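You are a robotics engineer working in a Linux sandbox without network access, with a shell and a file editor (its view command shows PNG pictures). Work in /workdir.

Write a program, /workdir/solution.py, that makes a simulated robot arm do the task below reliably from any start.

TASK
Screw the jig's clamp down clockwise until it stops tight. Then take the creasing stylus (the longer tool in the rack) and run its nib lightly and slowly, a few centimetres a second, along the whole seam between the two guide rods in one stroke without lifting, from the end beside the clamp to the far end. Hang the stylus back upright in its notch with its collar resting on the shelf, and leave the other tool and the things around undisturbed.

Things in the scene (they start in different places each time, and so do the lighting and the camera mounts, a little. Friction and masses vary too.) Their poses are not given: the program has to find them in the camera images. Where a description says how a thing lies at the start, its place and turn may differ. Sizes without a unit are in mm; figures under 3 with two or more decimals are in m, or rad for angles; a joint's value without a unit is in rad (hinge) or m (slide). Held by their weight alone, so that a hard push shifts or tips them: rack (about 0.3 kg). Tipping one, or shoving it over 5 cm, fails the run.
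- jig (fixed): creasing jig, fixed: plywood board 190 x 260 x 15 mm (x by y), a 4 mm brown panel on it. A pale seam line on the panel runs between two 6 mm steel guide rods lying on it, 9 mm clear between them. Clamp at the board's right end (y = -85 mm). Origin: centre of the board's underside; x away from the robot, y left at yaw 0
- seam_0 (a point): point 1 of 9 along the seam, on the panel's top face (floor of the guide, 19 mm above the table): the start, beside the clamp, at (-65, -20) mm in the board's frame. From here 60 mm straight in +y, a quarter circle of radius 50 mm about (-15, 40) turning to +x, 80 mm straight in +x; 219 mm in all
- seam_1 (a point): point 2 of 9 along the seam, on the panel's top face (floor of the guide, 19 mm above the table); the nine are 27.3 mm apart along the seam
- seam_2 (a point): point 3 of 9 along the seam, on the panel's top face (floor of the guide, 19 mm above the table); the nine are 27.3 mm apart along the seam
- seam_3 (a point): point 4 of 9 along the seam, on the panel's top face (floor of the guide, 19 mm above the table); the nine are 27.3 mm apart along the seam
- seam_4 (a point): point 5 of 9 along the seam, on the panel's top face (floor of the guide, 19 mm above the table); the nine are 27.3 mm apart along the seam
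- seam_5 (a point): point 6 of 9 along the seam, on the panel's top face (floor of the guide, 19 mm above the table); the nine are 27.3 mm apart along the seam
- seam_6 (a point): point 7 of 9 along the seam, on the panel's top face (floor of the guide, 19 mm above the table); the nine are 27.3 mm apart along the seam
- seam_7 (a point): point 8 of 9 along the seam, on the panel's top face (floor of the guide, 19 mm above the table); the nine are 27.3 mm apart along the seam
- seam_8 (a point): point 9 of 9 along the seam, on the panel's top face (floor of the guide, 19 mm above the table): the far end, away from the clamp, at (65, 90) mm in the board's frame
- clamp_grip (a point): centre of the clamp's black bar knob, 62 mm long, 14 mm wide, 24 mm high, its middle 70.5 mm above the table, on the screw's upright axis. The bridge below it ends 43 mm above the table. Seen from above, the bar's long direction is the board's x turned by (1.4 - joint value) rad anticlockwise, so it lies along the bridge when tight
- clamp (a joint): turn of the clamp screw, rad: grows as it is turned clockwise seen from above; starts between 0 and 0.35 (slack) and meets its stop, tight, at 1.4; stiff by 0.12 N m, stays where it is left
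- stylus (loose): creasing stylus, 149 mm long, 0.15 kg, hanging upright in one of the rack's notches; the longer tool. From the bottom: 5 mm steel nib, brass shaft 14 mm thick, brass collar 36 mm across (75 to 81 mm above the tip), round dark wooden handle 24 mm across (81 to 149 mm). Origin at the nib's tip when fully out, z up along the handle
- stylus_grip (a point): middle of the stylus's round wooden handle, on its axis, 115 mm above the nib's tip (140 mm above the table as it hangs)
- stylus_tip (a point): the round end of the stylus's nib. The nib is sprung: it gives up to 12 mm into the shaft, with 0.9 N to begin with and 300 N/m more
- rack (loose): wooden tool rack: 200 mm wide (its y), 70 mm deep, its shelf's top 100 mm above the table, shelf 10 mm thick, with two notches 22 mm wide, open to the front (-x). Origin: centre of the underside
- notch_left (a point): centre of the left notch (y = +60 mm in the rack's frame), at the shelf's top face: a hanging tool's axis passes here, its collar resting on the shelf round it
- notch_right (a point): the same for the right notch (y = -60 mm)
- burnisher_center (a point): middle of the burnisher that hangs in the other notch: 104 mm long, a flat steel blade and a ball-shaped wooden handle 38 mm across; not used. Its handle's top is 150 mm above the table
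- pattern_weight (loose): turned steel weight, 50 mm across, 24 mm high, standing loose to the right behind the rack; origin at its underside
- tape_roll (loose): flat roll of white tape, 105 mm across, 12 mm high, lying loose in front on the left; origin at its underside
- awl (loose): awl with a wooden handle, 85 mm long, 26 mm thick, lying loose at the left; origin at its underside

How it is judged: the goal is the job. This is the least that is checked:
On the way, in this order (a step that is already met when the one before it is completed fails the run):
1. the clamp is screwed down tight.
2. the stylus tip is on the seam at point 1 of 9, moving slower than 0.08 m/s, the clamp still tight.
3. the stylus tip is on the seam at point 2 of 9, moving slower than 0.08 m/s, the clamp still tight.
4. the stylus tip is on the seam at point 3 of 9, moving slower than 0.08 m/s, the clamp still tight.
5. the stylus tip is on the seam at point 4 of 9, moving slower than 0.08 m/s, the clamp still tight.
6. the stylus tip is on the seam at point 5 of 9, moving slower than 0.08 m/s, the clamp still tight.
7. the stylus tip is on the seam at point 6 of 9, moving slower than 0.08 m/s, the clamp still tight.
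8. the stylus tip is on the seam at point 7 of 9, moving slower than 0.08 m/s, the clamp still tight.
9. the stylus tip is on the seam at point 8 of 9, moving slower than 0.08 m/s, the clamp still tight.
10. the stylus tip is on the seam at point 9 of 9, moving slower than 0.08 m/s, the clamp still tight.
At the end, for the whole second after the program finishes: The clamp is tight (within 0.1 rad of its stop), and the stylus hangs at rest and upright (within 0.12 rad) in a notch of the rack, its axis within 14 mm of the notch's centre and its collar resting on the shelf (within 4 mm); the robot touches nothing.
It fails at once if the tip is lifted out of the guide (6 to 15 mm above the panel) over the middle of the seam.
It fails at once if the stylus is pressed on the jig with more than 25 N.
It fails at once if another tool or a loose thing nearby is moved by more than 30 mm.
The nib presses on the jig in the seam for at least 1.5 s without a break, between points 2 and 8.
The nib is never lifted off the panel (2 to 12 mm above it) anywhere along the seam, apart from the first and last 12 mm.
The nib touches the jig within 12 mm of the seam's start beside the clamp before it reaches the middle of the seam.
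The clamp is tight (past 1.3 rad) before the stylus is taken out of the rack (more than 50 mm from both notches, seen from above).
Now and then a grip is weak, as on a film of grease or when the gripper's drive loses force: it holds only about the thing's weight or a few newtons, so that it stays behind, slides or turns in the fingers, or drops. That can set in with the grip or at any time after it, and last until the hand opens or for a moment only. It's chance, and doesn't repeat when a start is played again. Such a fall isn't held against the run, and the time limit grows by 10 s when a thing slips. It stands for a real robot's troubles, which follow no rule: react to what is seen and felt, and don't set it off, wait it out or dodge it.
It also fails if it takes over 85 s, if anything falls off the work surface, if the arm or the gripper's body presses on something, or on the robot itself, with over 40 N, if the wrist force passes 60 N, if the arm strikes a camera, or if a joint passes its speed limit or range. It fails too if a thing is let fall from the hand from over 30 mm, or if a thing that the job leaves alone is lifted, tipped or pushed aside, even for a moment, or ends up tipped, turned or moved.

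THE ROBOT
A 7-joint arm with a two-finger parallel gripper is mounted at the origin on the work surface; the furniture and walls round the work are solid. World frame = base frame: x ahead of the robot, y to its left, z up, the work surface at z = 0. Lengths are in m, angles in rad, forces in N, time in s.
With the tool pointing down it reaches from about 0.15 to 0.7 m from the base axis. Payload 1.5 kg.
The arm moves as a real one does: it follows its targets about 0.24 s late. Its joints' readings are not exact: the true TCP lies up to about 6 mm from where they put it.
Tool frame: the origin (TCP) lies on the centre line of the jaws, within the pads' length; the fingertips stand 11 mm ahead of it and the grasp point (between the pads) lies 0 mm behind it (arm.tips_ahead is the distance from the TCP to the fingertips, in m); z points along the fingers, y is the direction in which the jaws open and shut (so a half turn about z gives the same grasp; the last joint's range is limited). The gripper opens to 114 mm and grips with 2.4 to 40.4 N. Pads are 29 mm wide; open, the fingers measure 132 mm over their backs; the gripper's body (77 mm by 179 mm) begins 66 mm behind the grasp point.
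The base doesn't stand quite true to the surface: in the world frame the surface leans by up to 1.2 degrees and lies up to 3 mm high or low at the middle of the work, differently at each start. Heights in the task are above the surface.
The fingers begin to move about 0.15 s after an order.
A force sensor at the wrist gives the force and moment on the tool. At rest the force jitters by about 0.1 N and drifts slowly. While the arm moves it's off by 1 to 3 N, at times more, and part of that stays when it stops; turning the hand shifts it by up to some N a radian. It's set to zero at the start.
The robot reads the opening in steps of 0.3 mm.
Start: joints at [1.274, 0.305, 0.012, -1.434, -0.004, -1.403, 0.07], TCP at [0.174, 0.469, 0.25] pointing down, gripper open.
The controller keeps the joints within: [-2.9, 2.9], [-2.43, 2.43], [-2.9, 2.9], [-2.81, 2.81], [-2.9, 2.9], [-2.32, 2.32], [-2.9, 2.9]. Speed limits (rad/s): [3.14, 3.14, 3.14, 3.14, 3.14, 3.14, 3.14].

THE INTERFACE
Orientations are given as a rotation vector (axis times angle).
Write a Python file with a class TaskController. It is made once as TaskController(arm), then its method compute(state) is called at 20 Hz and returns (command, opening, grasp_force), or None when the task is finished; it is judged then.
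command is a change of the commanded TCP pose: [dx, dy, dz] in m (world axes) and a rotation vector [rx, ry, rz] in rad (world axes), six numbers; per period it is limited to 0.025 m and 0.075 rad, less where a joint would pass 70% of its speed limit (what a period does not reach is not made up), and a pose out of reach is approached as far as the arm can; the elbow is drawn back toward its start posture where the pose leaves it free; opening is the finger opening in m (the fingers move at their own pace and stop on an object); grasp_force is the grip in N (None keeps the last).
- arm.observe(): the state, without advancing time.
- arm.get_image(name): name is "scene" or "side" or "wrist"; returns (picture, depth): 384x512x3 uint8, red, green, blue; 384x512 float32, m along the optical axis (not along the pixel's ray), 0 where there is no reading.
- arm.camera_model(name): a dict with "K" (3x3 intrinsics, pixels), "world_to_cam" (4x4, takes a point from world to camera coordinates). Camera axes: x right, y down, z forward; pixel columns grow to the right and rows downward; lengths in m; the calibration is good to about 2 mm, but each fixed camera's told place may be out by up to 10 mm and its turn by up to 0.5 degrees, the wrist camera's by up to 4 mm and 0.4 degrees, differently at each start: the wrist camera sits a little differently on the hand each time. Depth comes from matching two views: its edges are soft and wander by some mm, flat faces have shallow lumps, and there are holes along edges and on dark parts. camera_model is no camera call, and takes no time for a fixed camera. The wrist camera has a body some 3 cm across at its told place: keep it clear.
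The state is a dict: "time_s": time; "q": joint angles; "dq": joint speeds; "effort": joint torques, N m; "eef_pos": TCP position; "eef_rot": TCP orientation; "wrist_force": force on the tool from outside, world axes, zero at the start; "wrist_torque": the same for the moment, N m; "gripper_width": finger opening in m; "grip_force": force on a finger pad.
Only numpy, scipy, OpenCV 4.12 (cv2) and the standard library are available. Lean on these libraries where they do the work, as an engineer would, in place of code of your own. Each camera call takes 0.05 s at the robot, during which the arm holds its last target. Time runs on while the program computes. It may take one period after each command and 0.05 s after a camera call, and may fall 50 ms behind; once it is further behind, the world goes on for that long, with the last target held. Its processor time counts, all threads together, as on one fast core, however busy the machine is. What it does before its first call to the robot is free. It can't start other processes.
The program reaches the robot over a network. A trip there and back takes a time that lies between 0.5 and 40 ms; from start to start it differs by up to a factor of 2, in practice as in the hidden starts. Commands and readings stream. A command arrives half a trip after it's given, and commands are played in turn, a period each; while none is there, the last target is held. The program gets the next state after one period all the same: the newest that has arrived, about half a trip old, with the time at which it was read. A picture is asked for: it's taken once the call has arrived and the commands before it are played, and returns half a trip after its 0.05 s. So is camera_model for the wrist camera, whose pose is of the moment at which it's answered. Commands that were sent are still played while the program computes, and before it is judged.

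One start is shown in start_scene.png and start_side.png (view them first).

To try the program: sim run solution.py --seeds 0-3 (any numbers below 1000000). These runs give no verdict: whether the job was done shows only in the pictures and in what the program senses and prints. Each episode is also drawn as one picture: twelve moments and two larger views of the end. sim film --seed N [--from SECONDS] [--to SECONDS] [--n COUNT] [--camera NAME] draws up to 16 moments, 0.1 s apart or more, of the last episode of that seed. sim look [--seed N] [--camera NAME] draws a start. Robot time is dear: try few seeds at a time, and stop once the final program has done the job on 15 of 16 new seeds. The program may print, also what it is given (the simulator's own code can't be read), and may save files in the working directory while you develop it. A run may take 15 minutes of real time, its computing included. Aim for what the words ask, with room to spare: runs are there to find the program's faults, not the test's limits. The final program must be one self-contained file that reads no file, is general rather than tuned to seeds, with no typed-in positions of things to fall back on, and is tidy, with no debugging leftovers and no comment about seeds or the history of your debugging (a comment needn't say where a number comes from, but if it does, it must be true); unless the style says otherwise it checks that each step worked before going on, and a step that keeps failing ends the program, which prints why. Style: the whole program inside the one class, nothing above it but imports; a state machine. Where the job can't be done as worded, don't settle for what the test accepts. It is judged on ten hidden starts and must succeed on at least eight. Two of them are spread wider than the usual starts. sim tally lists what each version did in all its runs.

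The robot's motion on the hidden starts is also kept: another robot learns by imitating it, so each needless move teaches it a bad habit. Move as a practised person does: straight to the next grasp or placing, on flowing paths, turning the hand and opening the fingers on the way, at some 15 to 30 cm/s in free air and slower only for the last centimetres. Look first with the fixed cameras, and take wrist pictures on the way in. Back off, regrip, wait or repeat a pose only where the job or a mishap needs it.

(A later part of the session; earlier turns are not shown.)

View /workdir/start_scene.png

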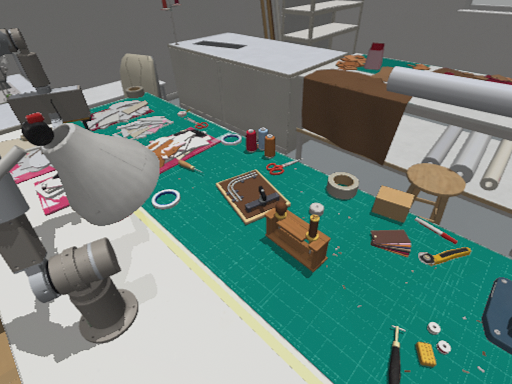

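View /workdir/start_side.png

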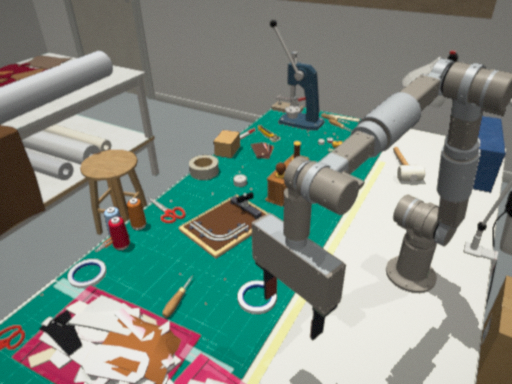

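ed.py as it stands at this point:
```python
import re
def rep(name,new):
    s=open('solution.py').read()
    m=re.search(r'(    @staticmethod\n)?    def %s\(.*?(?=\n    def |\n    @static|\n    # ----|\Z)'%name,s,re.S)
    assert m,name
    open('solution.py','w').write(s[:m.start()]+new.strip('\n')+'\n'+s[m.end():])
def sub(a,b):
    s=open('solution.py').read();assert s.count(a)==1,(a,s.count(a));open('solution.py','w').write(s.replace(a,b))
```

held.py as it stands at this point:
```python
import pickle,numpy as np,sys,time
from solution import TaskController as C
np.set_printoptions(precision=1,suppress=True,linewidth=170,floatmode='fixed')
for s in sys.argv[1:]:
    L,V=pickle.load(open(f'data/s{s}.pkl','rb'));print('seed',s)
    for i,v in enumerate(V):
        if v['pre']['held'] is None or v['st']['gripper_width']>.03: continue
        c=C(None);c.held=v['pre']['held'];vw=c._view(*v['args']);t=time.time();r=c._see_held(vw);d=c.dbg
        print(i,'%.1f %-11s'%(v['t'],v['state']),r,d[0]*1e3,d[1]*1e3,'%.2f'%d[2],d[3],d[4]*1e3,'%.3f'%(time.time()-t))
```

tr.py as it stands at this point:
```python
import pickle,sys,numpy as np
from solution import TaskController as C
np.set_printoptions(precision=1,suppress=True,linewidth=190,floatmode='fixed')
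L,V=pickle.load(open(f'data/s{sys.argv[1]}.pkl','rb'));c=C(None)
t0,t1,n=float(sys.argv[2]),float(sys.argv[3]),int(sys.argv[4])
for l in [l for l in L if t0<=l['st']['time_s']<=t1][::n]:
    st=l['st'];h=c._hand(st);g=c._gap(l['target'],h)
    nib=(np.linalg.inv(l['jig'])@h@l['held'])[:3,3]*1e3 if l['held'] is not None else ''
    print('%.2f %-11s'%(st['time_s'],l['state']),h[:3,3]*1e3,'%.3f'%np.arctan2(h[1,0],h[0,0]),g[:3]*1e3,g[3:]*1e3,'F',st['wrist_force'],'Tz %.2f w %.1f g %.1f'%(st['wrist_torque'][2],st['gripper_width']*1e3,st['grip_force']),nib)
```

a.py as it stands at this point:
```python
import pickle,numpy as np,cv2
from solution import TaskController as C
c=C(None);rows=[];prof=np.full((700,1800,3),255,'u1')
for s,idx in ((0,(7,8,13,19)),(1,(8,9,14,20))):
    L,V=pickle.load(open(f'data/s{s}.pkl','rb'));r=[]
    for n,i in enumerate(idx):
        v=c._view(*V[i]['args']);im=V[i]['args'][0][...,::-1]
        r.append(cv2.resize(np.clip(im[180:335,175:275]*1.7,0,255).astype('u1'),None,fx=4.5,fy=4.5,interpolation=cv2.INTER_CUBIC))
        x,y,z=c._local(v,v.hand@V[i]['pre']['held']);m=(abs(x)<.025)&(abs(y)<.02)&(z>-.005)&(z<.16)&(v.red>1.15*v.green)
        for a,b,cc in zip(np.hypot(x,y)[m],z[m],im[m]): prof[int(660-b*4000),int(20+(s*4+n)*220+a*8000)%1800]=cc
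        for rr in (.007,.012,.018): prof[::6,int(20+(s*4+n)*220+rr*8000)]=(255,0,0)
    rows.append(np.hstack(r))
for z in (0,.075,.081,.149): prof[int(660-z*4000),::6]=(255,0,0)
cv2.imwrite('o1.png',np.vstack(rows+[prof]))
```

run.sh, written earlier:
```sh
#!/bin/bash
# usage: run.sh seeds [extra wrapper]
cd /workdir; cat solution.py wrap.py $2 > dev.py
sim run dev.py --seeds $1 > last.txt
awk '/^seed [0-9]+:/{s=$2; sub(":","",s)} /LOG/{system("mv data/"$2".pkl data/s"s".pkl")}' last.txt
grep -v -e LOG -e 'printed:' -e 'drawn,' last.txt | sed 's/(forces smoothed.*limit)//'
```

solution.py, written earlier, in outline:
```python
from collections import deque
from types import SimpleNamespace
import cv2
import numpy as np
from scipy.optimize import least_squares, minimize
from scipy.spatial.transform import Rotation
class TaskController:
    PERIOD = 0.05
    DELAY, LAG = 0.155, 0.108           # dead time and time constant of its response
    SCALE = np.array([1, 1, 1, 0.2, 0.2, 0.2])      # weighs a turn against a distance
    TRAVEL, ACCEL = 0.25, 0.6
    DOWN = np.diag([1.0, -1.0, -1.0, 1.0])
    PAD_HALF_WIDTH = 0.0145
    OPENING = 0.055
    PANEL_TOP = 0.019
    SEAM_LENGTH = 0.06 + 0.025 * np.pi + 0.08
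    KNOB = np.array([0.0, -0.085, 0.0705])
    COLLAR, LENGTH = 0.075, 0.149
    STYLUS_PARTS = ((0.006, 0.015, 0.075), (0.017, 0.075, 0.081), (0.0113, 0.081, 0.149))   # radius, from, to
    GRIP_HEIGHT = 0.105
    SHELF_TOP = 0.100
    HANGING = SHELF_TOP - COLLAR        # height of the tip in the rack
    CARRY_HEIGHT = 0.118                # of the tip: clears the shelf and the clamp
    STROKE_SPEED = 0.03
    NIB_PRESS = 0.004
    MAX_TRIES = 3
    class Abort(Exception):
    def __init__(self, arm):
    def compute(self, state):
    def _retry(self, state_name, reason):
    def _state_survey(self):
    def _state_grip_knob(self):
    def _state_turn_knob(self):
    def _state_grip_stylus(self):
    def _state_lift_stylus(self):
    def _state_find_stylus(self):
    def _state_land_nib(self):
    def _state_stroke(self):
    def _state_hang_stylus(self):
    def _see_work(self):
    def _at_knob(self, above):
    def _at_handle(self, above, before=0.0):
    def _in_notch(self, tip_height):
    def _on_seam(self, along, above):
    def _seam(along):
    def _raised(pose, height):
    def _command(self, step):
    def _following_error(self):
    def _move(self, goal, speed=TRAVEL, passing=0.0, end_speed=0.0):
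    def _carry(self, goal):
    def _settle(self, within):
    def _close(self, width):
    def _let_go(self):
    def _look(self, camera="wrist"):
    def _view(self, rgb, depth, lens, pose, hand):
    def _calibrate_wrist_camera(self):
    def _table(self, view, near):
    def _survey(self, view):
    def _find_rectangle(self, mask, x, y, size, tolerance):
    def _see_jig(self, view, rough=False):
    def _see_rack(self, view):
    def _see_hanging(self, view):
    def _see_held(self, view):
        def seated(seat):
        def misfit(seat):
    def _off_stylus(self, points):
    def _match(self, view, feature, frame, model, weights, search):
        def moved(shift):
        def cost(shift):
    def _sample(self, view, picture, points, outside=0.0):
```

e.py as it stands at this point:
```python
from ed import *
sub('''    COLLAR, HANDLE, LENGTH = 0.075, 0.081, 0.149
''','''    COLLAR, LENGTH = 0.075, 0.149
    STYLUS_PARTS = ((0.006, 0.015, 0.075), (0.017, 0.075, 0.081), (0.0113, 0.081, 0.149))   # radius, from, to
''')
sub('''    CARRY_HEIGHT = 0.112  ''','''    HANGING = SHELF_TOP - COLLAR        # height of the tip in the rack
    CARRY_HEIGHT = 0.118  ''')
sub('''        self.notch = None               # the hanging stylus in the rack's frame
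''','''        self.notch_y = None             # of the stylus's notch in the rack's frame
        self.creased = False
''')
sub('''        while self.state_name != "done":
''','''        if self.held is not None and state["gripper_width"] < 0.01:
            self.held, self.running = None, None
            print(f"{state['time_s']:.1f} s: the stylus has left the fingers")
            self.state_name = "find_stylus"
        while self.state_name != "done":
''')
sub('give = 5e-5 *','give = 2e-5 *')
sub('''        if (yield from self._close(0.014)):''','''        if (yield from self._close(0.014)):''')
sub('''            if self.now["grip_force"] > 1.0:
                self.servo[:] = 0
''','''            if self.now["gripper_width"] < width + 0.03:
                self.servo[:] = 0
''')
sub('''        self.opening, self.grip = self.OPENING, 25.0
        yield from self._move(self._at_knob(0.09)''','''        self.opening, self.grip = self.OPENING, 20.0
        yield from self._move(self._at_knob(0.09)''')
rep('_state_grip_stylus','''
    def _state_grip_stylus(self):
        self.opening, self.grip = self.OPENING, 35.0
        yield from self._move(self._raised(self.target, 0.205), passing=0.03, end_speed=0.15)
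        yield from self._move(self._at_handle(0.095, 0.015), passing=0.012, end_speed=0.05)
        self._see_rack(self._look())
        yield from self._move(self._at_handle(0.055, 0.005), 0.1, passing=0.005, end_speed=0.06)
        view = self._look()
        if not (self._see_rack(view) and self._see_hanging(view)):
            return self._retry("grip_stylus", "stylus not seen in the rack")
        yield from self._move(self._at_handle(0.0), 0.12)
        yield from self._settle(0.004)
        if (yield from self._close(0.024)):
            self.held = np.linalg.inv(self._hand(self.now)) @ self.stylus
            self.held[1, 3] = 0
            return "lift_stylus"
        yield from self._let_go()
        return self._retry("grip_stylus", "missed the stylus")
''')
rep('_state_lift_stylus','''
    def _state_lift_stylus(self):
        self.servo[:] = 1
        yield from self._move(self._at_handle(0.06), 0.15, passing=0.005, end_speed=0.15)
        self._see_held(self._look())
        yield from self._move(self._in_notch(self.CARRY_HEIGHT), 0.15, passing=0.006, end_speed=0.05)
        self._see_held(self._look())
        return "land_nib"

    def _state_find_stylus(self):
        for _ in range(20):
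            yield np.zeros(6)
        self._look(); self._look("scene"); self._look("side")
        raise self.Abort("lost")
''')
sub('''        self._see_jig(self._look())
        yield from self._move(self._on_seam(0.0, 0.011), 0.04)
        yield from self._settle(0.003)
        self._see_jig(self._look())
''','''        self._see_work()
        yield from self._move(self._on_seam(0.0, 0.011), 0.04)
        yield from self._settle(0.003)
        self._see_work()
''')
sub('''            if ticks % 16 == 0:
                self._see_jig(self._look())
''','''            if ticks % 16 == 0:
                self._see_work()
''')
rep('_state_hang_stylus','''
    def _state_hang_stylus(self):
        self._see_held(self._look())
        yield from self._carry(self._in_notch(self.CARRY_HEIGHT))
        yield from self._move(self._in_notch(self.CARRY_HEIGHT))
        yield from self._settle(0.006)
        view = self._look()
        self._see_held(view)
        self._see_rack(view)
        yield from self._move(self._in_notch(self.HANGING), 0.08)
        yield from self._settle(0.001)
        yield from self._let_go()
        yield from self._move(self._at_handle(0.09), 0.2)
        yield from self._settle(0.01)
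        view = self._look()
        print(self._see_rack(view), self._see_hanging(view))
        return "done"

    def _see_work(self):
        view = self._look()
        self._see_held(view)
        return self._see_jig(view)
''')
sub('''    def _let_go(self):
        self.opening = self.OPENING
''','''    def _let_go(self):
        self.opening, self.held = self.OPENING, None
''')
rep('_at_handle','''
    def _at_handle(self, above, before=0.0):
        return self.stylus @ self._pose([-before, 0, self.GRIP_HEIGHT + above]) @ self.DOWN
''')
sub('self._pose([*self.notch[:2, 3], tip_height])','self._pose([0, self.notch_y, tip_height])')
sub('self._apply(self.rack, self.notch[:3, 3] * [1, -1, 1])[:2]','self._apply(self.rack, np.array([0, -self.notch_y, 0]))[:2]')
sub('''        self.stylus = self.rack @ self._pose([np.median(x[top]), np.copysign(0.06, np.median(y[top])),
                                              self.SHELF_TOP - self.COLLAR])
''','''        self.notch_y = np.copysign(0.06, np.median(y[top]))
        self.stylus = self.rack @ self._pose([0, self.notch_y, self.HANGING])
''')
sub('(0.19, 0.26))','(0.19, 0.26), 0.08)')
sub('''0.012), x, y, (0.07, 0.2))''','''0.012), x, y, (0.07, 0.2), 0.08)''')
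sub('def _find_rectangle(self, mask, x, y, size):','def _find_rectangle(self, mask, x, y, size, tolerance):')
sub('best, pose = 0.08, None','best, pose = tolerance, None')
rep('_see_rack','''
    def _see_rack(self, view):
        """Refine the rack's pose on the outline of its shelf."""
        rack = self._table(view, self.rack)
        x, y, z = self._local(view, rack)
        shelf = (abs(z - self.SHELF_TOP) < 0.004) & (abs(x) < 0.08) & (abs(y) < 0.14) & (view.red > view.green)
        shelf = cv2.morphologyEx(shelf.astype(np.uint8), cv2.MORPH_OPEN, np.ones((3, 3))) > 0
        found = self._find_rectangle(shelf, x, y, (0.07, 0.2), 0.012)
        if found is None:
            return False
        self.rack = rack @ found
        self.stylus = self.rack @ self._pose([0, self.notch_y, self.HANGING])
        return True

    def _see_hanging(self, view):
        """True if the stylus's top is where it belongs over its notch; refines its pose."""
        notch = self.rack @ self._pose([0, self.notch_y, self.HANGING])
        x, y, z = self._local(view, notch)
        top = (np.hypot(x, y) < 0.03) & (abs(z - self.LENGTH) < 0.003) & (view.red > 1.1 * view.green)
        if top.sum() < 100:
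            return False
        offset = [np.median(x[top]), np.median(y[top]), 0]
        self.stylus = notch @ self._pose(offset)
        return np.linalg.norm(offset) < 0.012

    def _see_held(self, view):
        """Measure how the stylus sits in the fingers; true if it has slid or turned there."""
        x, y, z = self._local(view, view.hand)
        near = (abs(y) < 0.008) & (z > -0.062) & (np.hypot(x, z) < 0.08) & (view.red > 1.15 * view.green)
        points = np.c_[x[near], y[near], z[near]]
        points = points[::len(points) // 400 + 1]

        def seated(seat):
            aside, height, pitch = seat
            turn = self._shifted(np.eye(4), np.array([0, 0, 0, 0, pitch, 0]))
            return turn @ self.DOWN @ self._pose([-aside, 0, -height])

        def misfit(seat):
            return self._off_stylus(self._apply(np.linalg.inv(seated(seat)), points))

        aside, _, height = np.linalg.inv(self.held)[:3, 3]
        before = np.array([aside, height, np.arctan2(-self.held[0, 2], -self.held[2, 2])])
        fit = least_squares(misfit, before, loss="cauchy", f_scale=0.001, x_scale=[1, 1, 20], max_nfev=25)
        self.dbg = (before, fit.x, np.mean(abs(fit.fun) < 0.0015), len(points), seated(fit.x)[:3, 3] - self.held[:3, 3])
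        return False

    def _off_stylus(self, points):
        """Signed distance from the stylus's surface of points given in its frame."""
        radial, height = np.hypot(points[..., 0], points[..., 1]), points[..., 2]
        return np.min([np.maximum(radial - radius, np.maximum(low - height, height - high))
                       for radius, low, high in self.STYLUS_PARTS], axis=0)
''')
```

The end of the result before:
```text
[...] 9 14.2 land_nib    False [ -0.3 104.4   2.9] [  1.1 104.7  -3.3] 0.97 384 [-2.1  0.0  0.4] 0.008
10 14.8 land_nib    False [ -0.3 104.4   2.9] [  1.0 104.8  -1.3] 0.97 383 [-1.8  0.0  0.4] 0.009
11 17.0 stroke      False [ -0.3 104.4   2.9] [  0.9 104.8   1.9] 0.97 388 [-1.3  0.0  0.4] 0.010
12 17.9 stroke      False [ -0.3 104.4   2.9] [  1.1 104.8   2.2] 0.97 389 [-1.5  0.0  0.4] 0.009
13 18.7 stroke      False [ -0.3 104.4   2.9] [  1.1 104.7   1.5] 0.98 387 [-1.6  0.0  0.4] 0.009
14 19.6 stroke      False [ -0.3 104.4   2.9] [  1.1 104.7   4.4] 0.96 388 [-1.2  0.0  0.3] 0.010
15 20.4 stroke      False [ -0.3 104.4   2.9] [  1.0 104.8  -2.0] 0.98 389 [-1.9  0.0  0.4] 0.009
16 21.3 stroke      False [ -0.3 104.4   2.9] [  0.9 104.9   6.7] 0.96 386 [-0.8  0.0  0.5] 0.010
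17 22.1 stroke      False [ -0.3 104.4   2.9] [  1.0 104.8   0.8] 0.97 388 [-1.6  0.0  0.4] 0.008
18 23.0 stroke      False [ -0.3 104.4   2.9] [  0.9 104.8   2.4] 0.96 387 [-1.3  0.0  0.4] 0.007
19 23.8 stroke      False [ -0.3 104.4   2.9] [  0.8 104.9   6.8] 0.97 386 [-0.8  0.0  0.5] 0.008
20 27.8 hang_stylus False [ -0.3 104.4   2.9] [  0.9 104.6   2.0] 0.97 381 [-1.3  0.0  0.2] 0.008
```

```bash
cd /workdir; cat > e.py <<'E'
from ed import *
sub('(0.0113, 0.081','(0.0106, 0.081')
sub('''        self.dbg = (before, fit.x, np.mean(abs(fit.fun) < 0.0015), len(points), seated(fit.x)[:3, 3] - self.held[:3, 3])
        return False
''','''        if np.mean(abs(fit.fun) < 0.0015) < 0.85:
            shifts = np.mgrid[-0.015:0.016:0.003, 0:1, 0.085:0.16:0.004].reshape(3, -1).T
            pitches = before[2] + np.arange(-1.2, 1.21, 0.06)
            costs = [np.minimum(abs(self._off_stylus(points[::6] @ seated([0, 0, pitch])[:3, :3] + shifts[:, None])),
                                0.003).sum(axis=1) for pitch in pitches]
            row, column = np.unravel_index(np.argmin(costs), np.shape(costs))
            start = [shifts[column, 0], shifts[column, 2], pitches[row]]
            fit = least_squares(misfit, start, loss="cauchy", f_scale=0.001, x_scale=[1, 1, 20], max_nfev=25)
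        self.dbg = (before, fit.x, np.mean(abs(fit.fun) < 0.0015), len(points), seated(fit.x)[:3, 3] - self.held[:3, 3])
        moved = np.linalg.norm(seated(fit.x)[:3, 3] - self.held[:3, 3])
        if np.mean(abs(fit.fun) < 0.0015) < 0.6 or moved < 0.002:
            return False
        print("SLIP", self.now["time_s"], self.dbg)
        self.held = seated(fit.x)
        return True
''')
sub('''        points = points[::len(points) // 400 + 1]
''','''        points = points[::len(points) // 400 + 1]
        if len(points) < 50:
            return True
''')
E
python e.py; ./run.sh 2-11
```

```text
seed 2: ran (31.39 s, 0.06 s of it while the program computed)
  peaks : {'wrist_N': 5.44, 'joint_speed': 0.35}
    survey@0.0 grip_knob@0.2 turn_knob@4.7 grip_stylus@7.2 lift_stylus@10.6 land_nib@11.4 stroke@15.5 hang_stylus@24.3 True True
    Done: clamp tight, seam creased, stylus hung back
    done@30.0 
seed 3: ran (34.62 s)
  peaks : {'wrist_N': 6.91, 'joint_speed': 0.35}
    survey@0.0 grip_knob@0.2 turn_knob@4.7 grip_stylus@7.4 lift_stylus@11.6 land_nib@12.4 SLIP 15.525 (array([-0.00052926,  0.10282911,  0.00356303]), array([-4.34003011e-05,  1.00864738e-01, -7.04999720e-03]), np.float64(0.9672131147540983), 366, array([-0.00156331,  0.        , -0.0019641 ]))
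    stroke@17.5 hang_stylus@26.3 True True
    Done: clamp tight, seam creased, stylus hung back
    done@33.3 
seed 4: ran (33.82 s)
  peaks : {'wrist_N': 7.52, 'joint_speed': 0.35}
    survey@0.0 grip_knob@0.2 5.3 s: missed the knob; going to grip_knob
    turn_knob@7.7 grip_stylus@10.5 lift_stylus@13.7 land_nib@14.4 stroke@18.3 hang_stylus@27.1 True True
    Done: clamp tight, seam creased, stylus hung back
    done@32.5 
seed 5: ran (34.33 s, 0.06 s of it while the program computed)
  peaks : {'wrist_N': 4.67, 'joint_speed': 0.32}
    survey@0.0 grip_knob@0.2 turn_knob@4.3 grip_stylus@7.3 lift_stylus@11.6 land_nib@12.4 stroke@17.5 hang_stylus@26.3 True True
    Done: clamp tight, seam creased, stylus hung back
    done@32.9 
seed 6: ran (33.72 s, 0.13 s of it while the program computed)
  peaks : {'wrist_N': 13.55, 'joint_speed': 0.32}
    survey@0.0 grip_knob@0.2 turn_knob@4.6 grip_stylus@7.4 lift_stylus@11.3 SLIP 11.8 (array([-0.00015584,  0.10374735,  0.00197556]), array([-8.53870204e-05,  1.01516285e-01,  9.21914611e-03]), np.float64(0.800524934383202), 381, array([ 0.00066047,  0.        , -0.00223566]))
    land_nib@12.1 stroke@16.6 hang_stylus@25.4 SLIP 28.7333 (array([-8.53870204e-05,  1.01516285e-01,  9.21914611e-03]), array([ 0.00044926,  0.10156453, -0.00840156]), np.float64(0.9622166246851386), 397, array([-2.32379555e-03,  0.00000000e+00,  4.59829796e-05]))
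    True True
    Done: clamp tight, seam creased, stylus hung back
    done@32.3 
seed 7: ran (32.42 s, 0.15 s of it while the program computed)
  peaks : {'wrist_N': 13.4, 'joint_speed': 0.39}
    survey@0.0 grip_knob@0.2 turn_knob@4.6 grip_stylus@7.3 lift_stylus@11.0 SLIP 11.5333 (array([-0.00043209,  0.10344378,  0.00324626]), array([-0.00120069,  0.10451878,  0.02176588]), np.float64(0.8060109289617486), 366, array([0.00270734, 0.        , 0.00102575]))
    SLIP 11.85 (array([-0.00120069,  0.10451878,  0.02176588]), array([-0.00076293,  0.10435005,  0.00195295]), np.float64(0.949468085106383), 376, array([-0.00250845,  0.        , -0.00011953]))
    land_nib@11.8 stroke@16.2 hang_stylus@25.0 True True
    Done: clamp tight, seam creased, stylus hung back
    done@31.0 
seed 8: ran (34.79 s, 0.16 s of it while the program computed)
  peaks : {'wrist_N': 5.71, 'joint_speed': 0.35}
    survey@0.0 grip_knob@0.2 turn_knob@5.4 grip_stylus@8.1 lift_stylus@12.4 land_nib@13.2 stroke@18.1 hang_stylus@26.9 True True
    Done: clamp tight, seam creased, stylus hung back
    done@33.4 
seed 9: ran (32.38 s, 0.19 s of it while the program computed)
  peaks : {'wrist_N': 5.69, 'joint_speed': 0.39}
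    survey@0.0 grip_knob@0.2 turn_knob@4.6 grip_stylus@7.3 lift_stylus@11.1 land_nib@11.9 stroke@16.2 hang_stylus@25.0 True True
    Done: clamp tight, seam creased, stylus hung back
    done@31.0 
seed 10: ran (31.17 s, 0.14 s of it while the program computed)
  peaks : {'wrist_N': 12.53, 'joint_speed': 0.39}
    survey@0.0 grip_knob@0.2 turn_knob@5.0 grip_stylus@7.9 lift_stylus@11.1 land_nib@11.8 SLIP 13.8167 (array([-0.00030597,  0.10443323,  0.00121647]), array([-0.0001223 ,  0.10713564, -0.00462234]), np.float64(0.9673024523160763), 367, array([-0.00080587,  0.        ,  0.00270226]))
    stroke@15.6 hang_stylus@24.4 True True
    Done: clamp tight, seam creased, stylus hung back
    done@29.8 
seed 11: ran (31.57 s, 0.13 s of it while the program computed)
  peaks : {'wrist_N': 4.45, 'joint_speed': 0.36}
    survey@0.0 grip_knob@0.2 turn_knob@4.4 grip_stylus@7.3 lift_stylus@10.8 land_nib@11.5 stroke@15.6 hang_stylus@24.4 True True
    Done: clamp tight, seam creased, stylus hung back
    done@30.1 
10 run
```

```bash
cd /workdir; sim tally; python held.py 3 10 6 | cut -c1-140; python tr.py 4 3.8 6 2; python tr.py 10 10.5 14.5 2;  python tr.py 6 4.4 7 2
```

```text
version 1, probe.py: 6 runs, on seeds 0-5; peak wrist force 1 N, highest fall 0 mm, largest shift of a thing to be left alone 0 mm
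version 2, probe2.py: 4 runs, on seeds 0-3; peak wrist force 2 N, highest fall 0 mm, largest shift of a thing to be left alone 0 mm
version 3, dev.py: 2 runs, on seeds 0-1; peak wrist force 14 N, highest fall 0 mm, largest shift of a thing to be left alone 0 mm
version 4, dev.py: 10 runs, on seeds 2-11; peak wrist force 14 N, highest fall 0 mm, largest shift of a thing to be left alone 0 mm
The program as it stands hasn't run.
seed 3
7 12.1 lift_stylus False [ -0.5 102.8   3.6] [ -0.5 101.1  12.8] 0.81 392 [ 0.9  0.0 -1.8] 0.040
8 12.4 lift_stylus False [ -0.5 102.8   3.6] [ -0.2 101.1  -2.3] 0.97 364 [-1.0  0.0 -1.7] 0.010
3.82 grip_knob   [564.7 -64.8 113.5] 0.838 [  0.3  -4.2 -19.6] [ -1.9   1.6 -30.7] F [-0.3  0.4 -0.5] Tz -0.00 w 55.1 g 0.0 
3.92 grip_knob   [565.3 -66.3 106.5] 0.823 [ -0.2  -2.8 -20.6] [ -1.0   1.1 -14.9] F [-0.4  0.5 -0.7] Tz -0.00 w 55.1 g 0.0 
4.02 grip_knob   [565.6 -67.2  99.7] 0.815 [ -0.4  -2.0 -21.8] [-0.6  1.0 -6.8] F [ 0.0  0.2 -0.7] Tz 0.00 w 55.1 g 0.0 
4.12 grip_knob   [565.5 -67.8  92.2] 0.812 [ -0.3  -1.5 -19.9] [-0.4  0.6 -2.9] F [-0.1  0.4 -0.8] Tz 0.00 w 55.1 g 0.0 
4.22 grip_knob   [565.4 -68.2  84.5] 0.810 [ -0.1  -1.1 -13.7] [-0.3 -0.0 -1.1] F [ 0.3  0.3 -0.5] Tz -0.00 w 55.1 g 0.0 
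4.32 grip_knob   [565.1 -68.6  78.0] 0.809 [ 0.1 -0.7 -7.2] [-0.3 -0.7 -0.4] F [-0.1  0.1 -1.1] Tz 0.00 w 55.1 g 0.0 
4.42 grip_knob   [565.0 -68.9  74.2] 0.809 [ 0.2 -0.4 -3.4] [-0.2 -0.9  0.0] F [-0.3  0.4 -0.5] Tz -0.01 w 55.1 g 0.0 
4.52 grip_knob   [565.1 -69.1  72.5] 0.808 [ 0.1 -0.2 -1.7] [-0.1 -0.5  0.3] F [-0.3  0.5 -0.5] Tz 0.01 w 55.1 g 0.0 
4.62 grip_knob   [565.1 -69.3  71.4] 0.808 [ 0.1 -0.0 -0.6] [ 0.0 -0.6  0.4] F [-0.2  0.5 -0.5] Tz 0.00 w 47.9 g 0.0 
4.72 grip_knob   [565.0 -69.3  70.5] 0.808 [0.2 0.0 0.3] [ 0.0 -1.3  0.4] F [-0.2  0.4 -0.5] Tz 0.01 w 37.4 g 0.0 
4.82 grip_knob   [564.9 -69.4  69.7] 0.808 [0.4 0.1 1.1] [ 0.1 -2.2  0.4] F [-0.1  0.3 -0.2] Tz 0.00 w 25.9 g 0.0 
4.92 grip_knob   [564.4 -69.0  69.3] 0.808 [ 0.8 -0.3  1.6] [ 0.1 -4.8  0.5] F [0.2 0.7 2.6] Tz 0.00 w 19.0 g 20.0 
5.02 grip_knob   [564.4 -69.0  69.3] 0.808 [ 0.8 -0.3  1.6] [ 0.3 -5.0  1.3] F [-0.1  0.5  1.8] Tz 0.00 w 19.0 g 20.0 
5.12 grip_knob   [564.4 -69.0  69.3] 0.808 [ 0.8 -0.3  1.5] [-0.4 -4.3  1.2] F [-0.1  0.6  0.7] Tz -0.01 w 19.0 g 20.0 
5.22 grip_knob   [564.6 -69.2  69.1] 0.808 [ 0.7 -0.1  1.7] [-0.2 -3.0  1.0] F [ 0.0  0.5 -0.7] Tz 0.00 w 25.9 g 0.0 
5.32 grip_knob   [565.2 -69.6  69.6] 0.808 [0.1 0.4 8.0] [ 0.1 -0.2  1.3] F [-0.1  0.4 -0.2] Tz 0.00 w 36.7 g 0.0 
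5.42 grip_knob   [565.5 -70.0  70.5] 0.807 [ 0.1  0.9 22.8] [0.3 1.2 1.5] F [ 0.0  0.6 -0.6] Tz 0.00 w 47.9 g 0.0 
5.52 grip_knob   [563.3 -69.4  73.7] 0.808 [ 2.7  0.5 40.5] [-0.5 -4.1  1.1] F [-0.1  0.5 -1.5] Tz 0.00 w 54.1 g 0.0 
5.62 grip_knob   [561.5 -69.0  83.9] 0.808 [ 4.8  0.2 48.0] [ -1.2 -10.7   0.7] F [-0.2  0.6 -1.0] Tz 0.00 w 54.8 g 0.0 
5.72 grip_knob   [564.0 -68.9 100.1] 0.809 [ 2.5  0.3 46.5] [-0.6 -4.3  0.2] F [-0.1 -0.1  0.3] Tz 0.01 w 55.1 g 0.0 
5.87 grip_knob   [565.9 -68.8 125.2] 0.809 [ 0.7  0.2 28.4] [-0.1  0.4  0.7] F [-0.3  0.0 -0.2] Tz 0.00 w 55.1 g 0.0 
5.97 grip_knob   [566.4 -68.7 137.7] 0.809 [ 0.1  0.2 14.0] [0.2 1.6 2.1] F [-0.0  0.1 -0.6] Tz -0.00 w 55.1 g 0.0 
10.50 grip_stylus [ 586.5 -261.9  130.6] 0.052 [ 0.5 -0.5 -3.0] [-1.2 -2.4 -2.4] F [ 0.5  0.0 -0.8] Tz 0.01 w 55.1 g 0.0 
10.60 grip_stylus [ 587.0 -261.7  129.1] 0.052 [ 0.1 -0.7 -1.4] [-0.6 -1.4 -2.0] F [ 0.4  0.2 -0.7] Tz 0.00 w 55.1 g 0.0 
10.70 grip_stylus [ 587.3 -261.5  128.3] 0.051 [-0.2 -0.9 -0.6] [-0.6 -0.6 -1.7] F [ 0.3  0.4 -0.6] Tz 0.01 w 52.5 g 0.0 
10.80 grip_stylus [ 587.0 -262.2  127.8] 0.050 [ 0.0 -0.2 -0.1] [-0.1 -0.6 -0.5] F [ 0.4  0.1 -0.0] Tz 0.00 w 42.6 g 0.0 
10.90 grip_stylus [ 586.9 -262.5  127.3] 0.049 [0.2 0.2 0.3] [-0.2 -0.7  0.3] F [ 0.3  0.3 -0.2] Tz 0.01 w 31.5 g 0.0 
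11.00 grip_stylus [ 586.8 -262.6  127.1] 0.049 [0.3 0.2 0.6] [-0.5 -1.1  1.0] F [0.2 0.7 0.7] Tz -0.00 w 23.3 g 35.0 
11.10 lift_stylus [ 586.8 -262.6  127.1] 0.049 [0.4 0.2 7.3] [-0.6 -1.4  0.9] F [0.3 0.6 1.9] Tz -0.00 w 23.3 g 35.0 [ 124.4 -206.5   23.5]
11.20 lift_stylus [ 586.8 -262.6  127.1] 0.049 [ 0.7  0.1 21.6] [-0.7 -1.8  0.8] F [0.5 0.7 2.4] Tz 0.00 w 23.3 g 35.0 [ 124.3 -206.5   23.4]
11.30 lift_stylus [ 585.3 -261.9  127.4] 0.049 [ 2.4 -0.7 36.3] [-3.3 -7.3  0.4] F [ 0.8 -0.1 -2.8] Tz 0.01 w 23.3 g 35.0 [ 122.2 -206.0   23.7]
11.40 lift_stylus [ 582.5 -260.9  134.8] 0.049 [ 5.4 -1.9 43.8] [ -7.4 -17.5   0.5] F [-0.7  0.9 -2.6] Tz 0.02 w 23.3 g 35.0 [ 117.9 -205.3   31.2]
11.50 lift_stylus [ 587.4 -263.0  150.0] 0.049 [ 0.9  0.2 43.7] [-0.6 -1.8  0.3] F [ 1.6 -0.4 -1.8] Tz 0.02 w 23.3 g 35.0 [ 124.7 -206.7   46.3]
11.66 lift_stylus [ 588.1 -263.3  172.9] 0.049 [ 0.6  0.3 33.5] [ 0.8  1.0 -0.0] F [ 0.4  0.5 -2.0] Tz 0.01 w 23.3 g 35.0 [ 125.3 -206.8   69.3]
11.76 lift_stylus [ 588.8 -263.4  184.5] 0.049 [ 0.1  0.3 31.4] [ 1.1  2.8 -0.3] F [ 0.1  0.4 -2.0] Tz 0.00 w 23.3 g 35.0 [ 125.9 -206.6   80.9]
11.91 land_nib    [ 589.5 -263.6  202.6] 0.049 [-3.8  5.7 20.0] [ 1.8  4.3 -6.5] F [ 0.2  0.3 -1.5] Tz 0.00 w 23.3 g 35.0 [ 126.5 -206.6   99.0]
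12.01 land_nib    [ 589.3 -263.4  211.2] 0.048 [-11.5  17.6  15.1] [  1.9   4.7 -19.9] F [ 1.0  0.3 -2.0] Tz 0.01 w 23.3 g 35.0 [ 126.2 -206.5  107.7]
12.11 land_nib    [ 586.6 -261.7  218.0] 0.041 [-21.2  34.9   9.0] [  1.1   3.5 -35.6] F [ 0.5  0.5 -2.1] Tz 0.01 w 23.3 g 35.0 [ 123.0 -205.4  114.3]
12.21 land_nib    [ 580.9 -257.5  224.9] 0.027 [-29.0  51.2   1.9] [  5.9   5.0 -46.0] F [ 0.4 -2.2 -1.2] Tz 0.02 w 23.6 g 17.6 [ 116.7 -203.0  121.1]
12.31 land_nib    [ 574.0 -241.5  227.8] 0.014 [-35.5  55.6  -1.1] [  1.9   7.3 -57.4] F [ 1.2 -0.6 -2.4] Tz 0.01 w 23.3 g 35.0 [ 106.6 -188.3  123.8]
12.41 land_nib    [ 563.2 -223.1  229.3] -0.005 [-38.1  57.8  -2.9] [  1.5   6.0 -63.6] F [ 0.5  0.1 -1.4] Tz 0.02 w 23.3 g 35.0 [  92.0 -172.7  125.0]
12.51 land_nib    [ 551.1 -203.4  230.0] -0.026 [-39.5  58.5  -3.8] [  1.3   5.7 -66.5] F [-0.1 -0.6 -1.7] Tz 0.01 w 23.3 g 35.0 [  76.0 -156.0  125.4]
12.61 land_nib    [ 538.4 -182.8  230.3] -0.049 [-40.3  58.5  -4.2] [  1.3   5.6 -68.3] F [-0.0  0.4 -1.9] Tz 0.01 w 23.3 g 35.0 [  59.2 -138.7  125.3]
12.71 land_nib    [ 525.5 -161.5  230.2] -0.072 [-40.7  57.5  -4.3] [  1.2   5.6 -69.8] F [ 0.8  0.1 -1.7] Tz 0.00 w 23.3 g 35.0 [  42.0 -120.6  125.0]
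12.81 land_nib    [ 512.5 -139.4  230.1] -0.094 [-39.7  53.6  -4.3] [  0.3   5.9 -69.4] F [ 1.4  0.6 -1.7] Tz 0.01 w 23.3 g 35.0 [  24.6 -101.7  124.4]
12.91 land_nib    [ 499.1 -119.3  229.9] -0.119 [-36.5  49.2  -4.2] [  0.7   5.7 -63.0] F [ 1.6  0.0 -1.1] Tz 0.01 w 23.3 g 35.0 [  7.2 -85.1 123.9]
13.01 land_nib    [ 485.9 -100.1  229.7] -0.143 [-32.0  43.1  -4.1] [  0.1   4.6 -54.6] F [ 1.0  0.9 -2.3] Tz 0.01 w 23.3 g 35.0 [ -9.9 -69.1 123.3]
13.11 land_nib    [473.3 -82.9 229.4] -0.165 [-26.0  35.9  -5.8] [ -0.5   1.0 -44.8] F [ 0.4  0.4 -1.8] Tz 0.01 w 23.3 g 35.0 [-26.3 -55.0 122.8]
13.21 land_nib    [463.0 -68.2 229.0] -0.184 [-19.3  26.6 -14.3] [ -0.5   0.7 -32.3] F [ 0.1  0.8 -1.6] Tz 0.01 w 23.3 g 35.0 [-39.5 -42.8 122.1]
13.31 land_nib    [454.8 -56.5 227.3] -0.199 [-11.8  15.8 -26.9] [ -0.2   1.1 -17.8] F [ 0.3  0.7 -1.2] Tz 0.01 w 23.3 g 35.0 [-50.0 -33.2 120.2]
13.41 land_nib    [449.2 -48.3 221.6] -0.209 [ -6.6   7.9 -36.2] [-0.1  1.8 -8.3] F [ 0.2  0.6 -1.0] Tz 0.01 w 23.3 g 35.0 [-57.0 -26.4 114.4]
13.51 land_nib    [446.2 -43.8 211.4] -0.214 [ -3.8   3.6 -40.1] [-0.1  2.4 -3.5] F [ 0.4  0.5 -2.0] Tz 0.01 w 23.3 g 35.0 [-60.7 -22.6 104.1]
13.61 land_nib    [444.4 -41.9 200.5] -0.217 [ -2.3   1.9 -39.9] [ 0.4  5.8 -0.5] F [ 0.4 -0.0 -1.6] Tz -0.01 w 23.3 g 35.0 [-62.3 -21.2  93.1]
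13.71 land_nib    [443.6 -40.9 187.4] -0.219 [ -1.6   1.1 -34.5] [0.3 6.4 0.8] F [ 0.4  0.3 -1.9] Tz 0.01 w 23.3 g 35.0 [-63.0 -20.4  80.1]
13.87 land_nib    [443.0 -40.2 168.8] -0.220 [ -1.0   0.4 -19.9] [-0.2  4.5  2.3] F [ 0.5  0.1 -2.2] Tz 0.02 w 23.3 g 35.0 [-64.5 -20.0  61.2]
13.97 land_nib    [442.7 -40.3 159.9] -0.218 [ -0.7   0.5 -14.9] [-0.5  1.4  1.4] F [ 0.2  0.2 -2.1] Tz 0.01 w 23.3 g 35.0 [-64.7 -20.2  52.2]
14.07 land_nib    [442.2 -40.4 152.8] -0.217 [ -0.1   0.6 -11.8] [-0.7 -2.5  0.6] F [ 0.3 -0.1 -2.0] Tz 0.01 w 23.3 g 35.0 [-65.4 -20.5  45.1]
14.17 land_nib    [441.8 -40.4 146.8] -0.216 [ 0.3  0.6 -9.1] [-0.8 -5.3 -0.2] F [ 0.5 -0.0 -2.0] Tz 0.00 w 23.3 g 35.0 [-65.9 -20.7  39.1]
14.27 land_nib    [441.6 -40.3 141.8] -0.215 [ 0.5  0.6 -4.1] [-0.6 -5.4 -1.1] F [ 0.4  0.5 -2.2] Tz 0.00 w 23.3 g 35.0 [-66.0 -20.7  34.1]
14.42 land_nib    [441.7 -40.1 137.0] -0.214 [ 0.3  0.4 -0.8] [-0.3 -3.9 -1.7] F [ 0.2  0.2 -2.1] Tz 0.00 w 23.3 g 35.0 [-65.7 -20.3  28.3]
4.40 grip_knob   [568.6  94.9  71.6] 1.260 [0.2 0.2 0.8] [ 0.3 -1.2 -0.4] F [0.1 0.1 0.1] Tz 0.00 w 26.9 g 0.0 
4.50 grip_knob   [569.8  94.6  71.8] 1.261 [-1.0  0.6  0.6] [ 0.5  2.3 -1.9] F [ 3.5 -0.3  5.5] Tz -0.01 w 15.7 g 11.2 
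4.60 turn_knob   [569.9  94.5  72.4] 1.251 [-1.1  0.6  0.2] [1.1 2.1 1.4] F [ 0.3 -0.1  9.5] Tz -0.11 w 14.1 g 22.4 
4.70 turn_knob   [570.0  94.5  72.4] 1.250 [-1.1  0.6  0.5] [  0.5   1.7 -36.0] F [-0.0  0.1  9.0] Tz -0.10 w 14.1 g 22.4 
4.80 turn_knob   [570.0  94.5  72.4] 1.248 [-1.1  0.6  0.8] [  -0.5    1.3 -101.0] F [ 0.0 -0.1  8.8] Tz -0.00 w 14.1 g 22.7 
4.90 turn_knob   [570.0  94.5  72.5] 1.240 [-1.1  0.6  1.0] [  -1.8    1.0 -190.1] F [0.0 0.1 8.6] Tz 0.12 w 14.1 g 22.3 
5.00 turn_knob   [570.0  94.5  72.5] 1.194 [-1.1  0.6  1.2] [  -3.6    2.1 -255.0] F [1.5 0.0 5.4] Tz 0.12 w 14.1 g 22.2 
5.10 turn_knob   [569.9  94.5  72.6] 1.123 [-1.0  0.7  1.1] [  -4.8    3.9 -293.7] F [ 3.9 -0.4 -0.2] Tz 0.14 w 14.1 g 22.1 
5.20 turn_knob   [570.0  94.4  72.7] 1.032 [-1.0  0.7  1.1] [  -5.4    4.5 -313.0] F [ 3.6 -0.2 -0.9] Tz 0.15 w 14.1 g 22.2 
5.30 turn_knob   [570.0  94.4  72.7] 0.931 [-1.0  0.7  1.0] [  -5.6    4.4 -321.8] F [ 4.2 -0.0 -1.3] Tz 0.15 w 14.1 g 22.2 
5.40 turn_knob   [570.0  94.4  72.7] 0.825 [-0.9  0.7  1.0] [  -5.7    4.3 -325.6] F [ 4.6 -0.5 -0.9] Tz 0.16 w 14.1 g 22.2 
5.50 turn_knob   [570.0  94.3  72.7] 0.717 [-0.8  0.8  1.0] [  -5.8    4.2 -327.1] F [ 4.5 -0.5 -0.2] Tz 0.15 w 14.1 g 22.2 
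5.60 turn_knob   [570.1  94.3  72.7] 0.607 [-0.8  0.8  1.0] [  -5.9    4.0 -327.7] F [ 4.1 -0.6 -0.4] Tz 0.16 w 14.1 g 22.2 
5.70 turn_knob   [570.1  94.3  72.7] 0.497 [-0.7  0.9  1.0] [  -5.9    3.8 -327.6] F [ 3.8 -0.2 -0.3] Tz 0.15 w 14.1 g 22.2 
5.80 turn_knob   [570.1  94.2  72.8] 0.387 [-0.7  0.9  1.0] [  -5.8    3.7 -311.3] F [ 3.5 -0.8 -0.3] Tz 0.17 w 14.1 g 22.2 
5.90 turn_knob   [570.1  94.2  72.8] 0.279 [-0.6  0.9  0.9] [  -5.2    3.6 -274.9] F [ 4.1 -0.7 -0.3] Tz 0.18 w 14.1 g 22.2 
6.00 turn_knob   [570.1  94.2  72.8] 0.178 [-0.6  1.0  0.9] [  -4.4    3.6 -224.7] F [ 3.8 -0.8 -0.3] Tz 0.17 w 14.1 g 22.2 
6.10 turn_knob   [570.1  94.1  72.8] 0.091 [-0.5  1.0  0.9] [  -3.4    3.6 -165.9] F [ 3.3 -1.3  0.3] Tz 0.16 w 14.1 g 22.2 
6.20 turn_knob   [570.1  94.1  72.8] 0.024 [-0.5  1.0  0.9] [  -2.5    3.6 -110.0] F [ 3.4 -1.0  0.2] Tz 0.15 w 14.1 g 22.2 
6.30 turn_knob   [570.1  94.1  72.8] -0.024 [-0.4  1.0  0.9] [ -2.1   3.6 -74.5] F [ 3.5 -1.1  0.0] Tz 0.16 w 14.1 g 22.2 
6.40 turn_knob   [570.1  94.1  72.8] -0.056 [-0.4  1.1  0.9] [ -1.6   3.5 -54.2] F [ 3.3 -0.9 -0.0] Tz 0.16 w 14.1 g 22.2 
6.50 turn_knob   [570.1  94.1  72.8] -0.079 [-0.3  1.0  0.9] [ -0.3   2.5 -43.9] F [ 3.5 -1.3  1.0] Tz 0.16 w 14.1 g 22.2 
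6.60 turn_knob   [570.1  94.1  72.7] -0.089 [-0.3  1.0  1.0] [  1.0   0.9 -39.8] F [ 3.0 -1.5  3.7] Tz 0.38 w 14.1 g 22.0 
6.70 turn_knob   [570.1  94.1  72.7] -0.096 [-0.4  1.0  1.0] [  4.7  -0.2 -32.1] F [ 2.3 -1.5  4.9] Tz 0.55 w 14.1 g 22.4 
6.80 turn_knob   [569.4  94.3  72.7] -0.125 [0.4 0.8 1.0] [ 4.5 -3.1 -3.8] F [ 1.1 -2.0  3.7] Tz 0.05 w 16.1 g 1.1 
6.90 turn_knob   [568.3  95.2  71.4] -0.134 [ 1.5 -0.1  2.3] [ 1.0 -7.5  5.4] F [ 0.5 -1.8  0.1] Tz 0.05 w 25.6 g 0.0 
7.00 turn_knob   [567.9  96.0  71.1] -0.132 [ 2.0 -0.8  9.4] [ 0.7 -7.8  6.6] F [ 0.3 -1.0  0.1] Tz 0.04 w 36.7 g 0.0 
Traceback (most recent call last):
  File "/workdir/held.py", line 8, in <module>
    c=C(None);c.held=v['pre']['held'];vw=c._view(*v['args']);t=time.time();r=c._see_held(vw);d=c.dbg
                                                                             ~~~~~~~~~~~^^^^
  File "/workdir/solution.py", line 494, in _see_held
    print("SLIP", self.now["time_s"], self.dbg)
                  ~~~~~~~~^^^^^^^^^^
TypeError: 'NoneType' object is not subscriptable
```

```bash
cd /workdir; cat > sm.py <<'E'
import pickle,numpy as np,sys
from solution import TaskController as C
np.set_printoptions(precision=1,suppress=True,linewidth=190,floatmode='fixed')
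c=C(None)
for s in sys.argv[1:]:
    L,V=pickle.load(open(f'data/s{s}.pkl','rb'))
    S=[l for l in L if l['state']=='stroke' and l['held'] is not None]
    weak=[(round(l['st']['time_s'],2),round(l['st']['grip_force'],1)) for l in L if l['held'] is not None and l['st']['grip_force']<30 or l['state']=='turn_knob' and l['cmd'] and l['cmd'][1]==0 and l['st']['grip_force']<18]
    if not S: print(s,'no stroke',weak[:6]);continue
    F0=np.mean([l['st']['wrist_force'] for l in L if l['state']=='land_nib'][-26:-18],0)
    N=np.array([(np.linalg.inv(l['jig'])@c._hand(l['st'])@l['held'])[:3,3] for l in S]);m=N[:,2]<.018
    P=c._seam(np.arange(-.01,.23,.0002))[0];d=np.linalg.norm(N[:,None,:2]-P,axis=2).min(1)
    F=np.array([l['st']['wrist_force'] for l in S])[m]-F0
    t=np.array([l['st']['time_s'] for l in S]);v=np.linalg.norm(np.diff(np.array([(c._hand(l['st'])@l['held'])[:2,3] for l in S]),axis=0),axis=1)/np.diff(t)
    T=np.array([l['st']['wrist_torque']@c._hand(l['st'])[:3,1] for l in S])[m]
    q=np.array([l['st']['q'] for l in L])
    print(s,'Fz %.1f %.1f %.1f'%(F[:,2].min(),np.median(F[:,2]),F[:,2].max()),'Ty ptp %.2f'%np.ptp(T),'lat %.1f'%(d[m].max()*1e3),'z',np.r_[N[m,2][:-3].min(),N[m,2][:-3].max()]*1e3,'vmax %.3f'%v[m[1:]].max(),'q7max %.2f q4 %.2f'%(q[:,6].max(),q[:,3].max()),'Tz %.2f'%max(l['st']['wrist_torque'][2] for l in L),'weak',len(weak),weak[:4])
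E
python sm.py 0 1 2 3 4 5 6 7 8 9 10 11
cat > a.py <<'E'
import pickle,numpy as np
from solution import TaskController as C
c=C(None)
for s in range(12):
    L,V=pickle.load(open(f'data/s{s}.pkl','rb'));out=[]
    for i in (1,2):
        rgb,dep,K,pose,hand=V[i]['args'];v=c._view(rgb,dep,K,hand@V[2]['pre']['mount'],hand)
        x,y,z=c._local(v,hand);half=V[i]['st']['gripper_width']/2
        m=(abs(x)<.01)&(abs(abs(y)-half-.0018)<.0008)&(abs(z+.04)<.007)
        out.append((m.sum(),round(float(np.median(z[m]))*1e3,1)))
    print(s,out,V[2]['pre']['mount'][:3,3].round(4))
E
python a.py
```

```text
0 Fz 1.1 2.2 2.7 Ty ptp 0.49 lat 0.9 z [13.5 15.9] vmax 0.055 q7max 2.12 q4 -1.08 Tz 0.64 weak 22 [(30.12, 0.0), (30.18, 0.0), (30.23, 0.0), (30.27, 0.0)]
1 Fz 1.2 2.3 2.7 Ty ptp 0.30 lat 1.6 z [14.1 15.9] vmax 0.044 q7max 1.81 q4 -0.78 Tz 0.83 weak 21 [(29.98, 0.0), (30.02, 0.0), (30.07, 0.0), (30.12, 0.0)]
2 Fz 1.3 2.3 2.8 Ty ptp 0.31 lat 2.7 z [13.6 15.9] vmax 0.052 q7max 2.10 q4 -1.09 Tz 0.60 weak 0 []
3 Fz 1.4 2.3 2.8 Ty ptp 0.25 lat 2.3 z [13.9 15.8] vmax 0.051 q7max 1.95 q4 -0.61 Tz 0.61 weak 0 []
4 Fz 0.3 2.0 2.7 Ty ptp 0.25 lat 1.8 z [13.6 15.9] vmax 0.046 q7max 2.03 q4 -0.77 Tz 0.37 weak 0 []
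5 Fz 0.9 2.1 3.1 Ty ptp 0.20 lat 2.0 z [13.6 15.9] vmax 0.050 q7max 2.17 q4 -0.89 Tz 0.34 weak 0 []
6 Fz 1.4 2.6 3.4 Ty ptp 0.48 lat 1.2 z [13.5 15.8] vmax 0.051 q7max 2.11 q4 -0.70 Tz 0.61 weak 0 []
7 Fz 1.0 2.0 2.7 Ty ptp 0.35 lat 2.4 z [13.7 16.0] vmax 0.045 q7max 2.06 q4 -1.19 Tz 0.59 weak 0 []
8 Fz 1.1 2.0 2.5 Ty ptp 0.18 lat 2.0 z [14.0 15.8] vmax 0.043 q7max 1.83 q4 -1.11 Tz 0.68 weak 0 []
9 Fz 1.0 1.9 2.3 Ty ptp 0.24 lat 1.1 z [13.9 16.0] vmax 0.038 q7max 1.88 q4 -1.11 Tz 0.62 weak 0 []
10 Fz 1.1 2.1 2.9 Ty ptp 0.33 lat 2.8 z [13.8 16.0] vmax 0.046 q7max 1.91 q4 -0.95 Tz 0.42 weak 2 [(12.21, 17.6), (12.26, 12.6)]
11 Fz 0.9 2.1 2.8 Ty ptp 0.24 lat 1.3 z [13.6 15.9] vmax 0.039 q7max 2.24 q4 -1.01 Tz 0.36 weak 0 []
0 [(np.int64(347), -41.5), (np.int64(349), -41.5)] [ 0.085   0.0197 -0.1545]
1 [(np.int64(439), -40.7), (np.int64(365), -40.9)] [ 0.0847  0.0238 -0.1545]
2 [(np.int64(431), -39.8), (np.int64(372), -40.3)] [ 0.0858  0.0204 -0.1545]
3 [(np.int64(316), -40.7), (np.int64(326), -41.0)] [ 0.0831  0.0209 -0.1545]
4 [(np.int64(589), -39.5), (np.int64(398), -37.9)] [ 0.0824  0.021  -0.1545]
5 [(np.int64(408), -38.1), (np.int64(391), -38.4)] [ 0.0803  0.0201 -0.1545]
6 [(np.int64(296), -41.1), (np.int64(304), -41.5)] [ 0.084   0.0199 -0.1545]
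7 [(np.int64(437), -41.9), (np.int64(337), -41.8)] [ 0.083   0.022  -0.1545]
8 [(np.int64(432), -40.7), (np.int64(309), -40.4)] [ 0.0842  0.0225 -0.1545]
9 [(np.int64(465), -41.1), (np.int64(385), -41.3)] [ 0.0828  0.0194 -0.1545]
10 [(np.int64(481), -38.9), (np.int64(387), -39.4)] [ 0.0854  0.0235 -0.1545]
11 [(np.int64(416), -38.8), (np.int64(325), -38.2)] [ 0.0863  0.0198 -0.1545]
```

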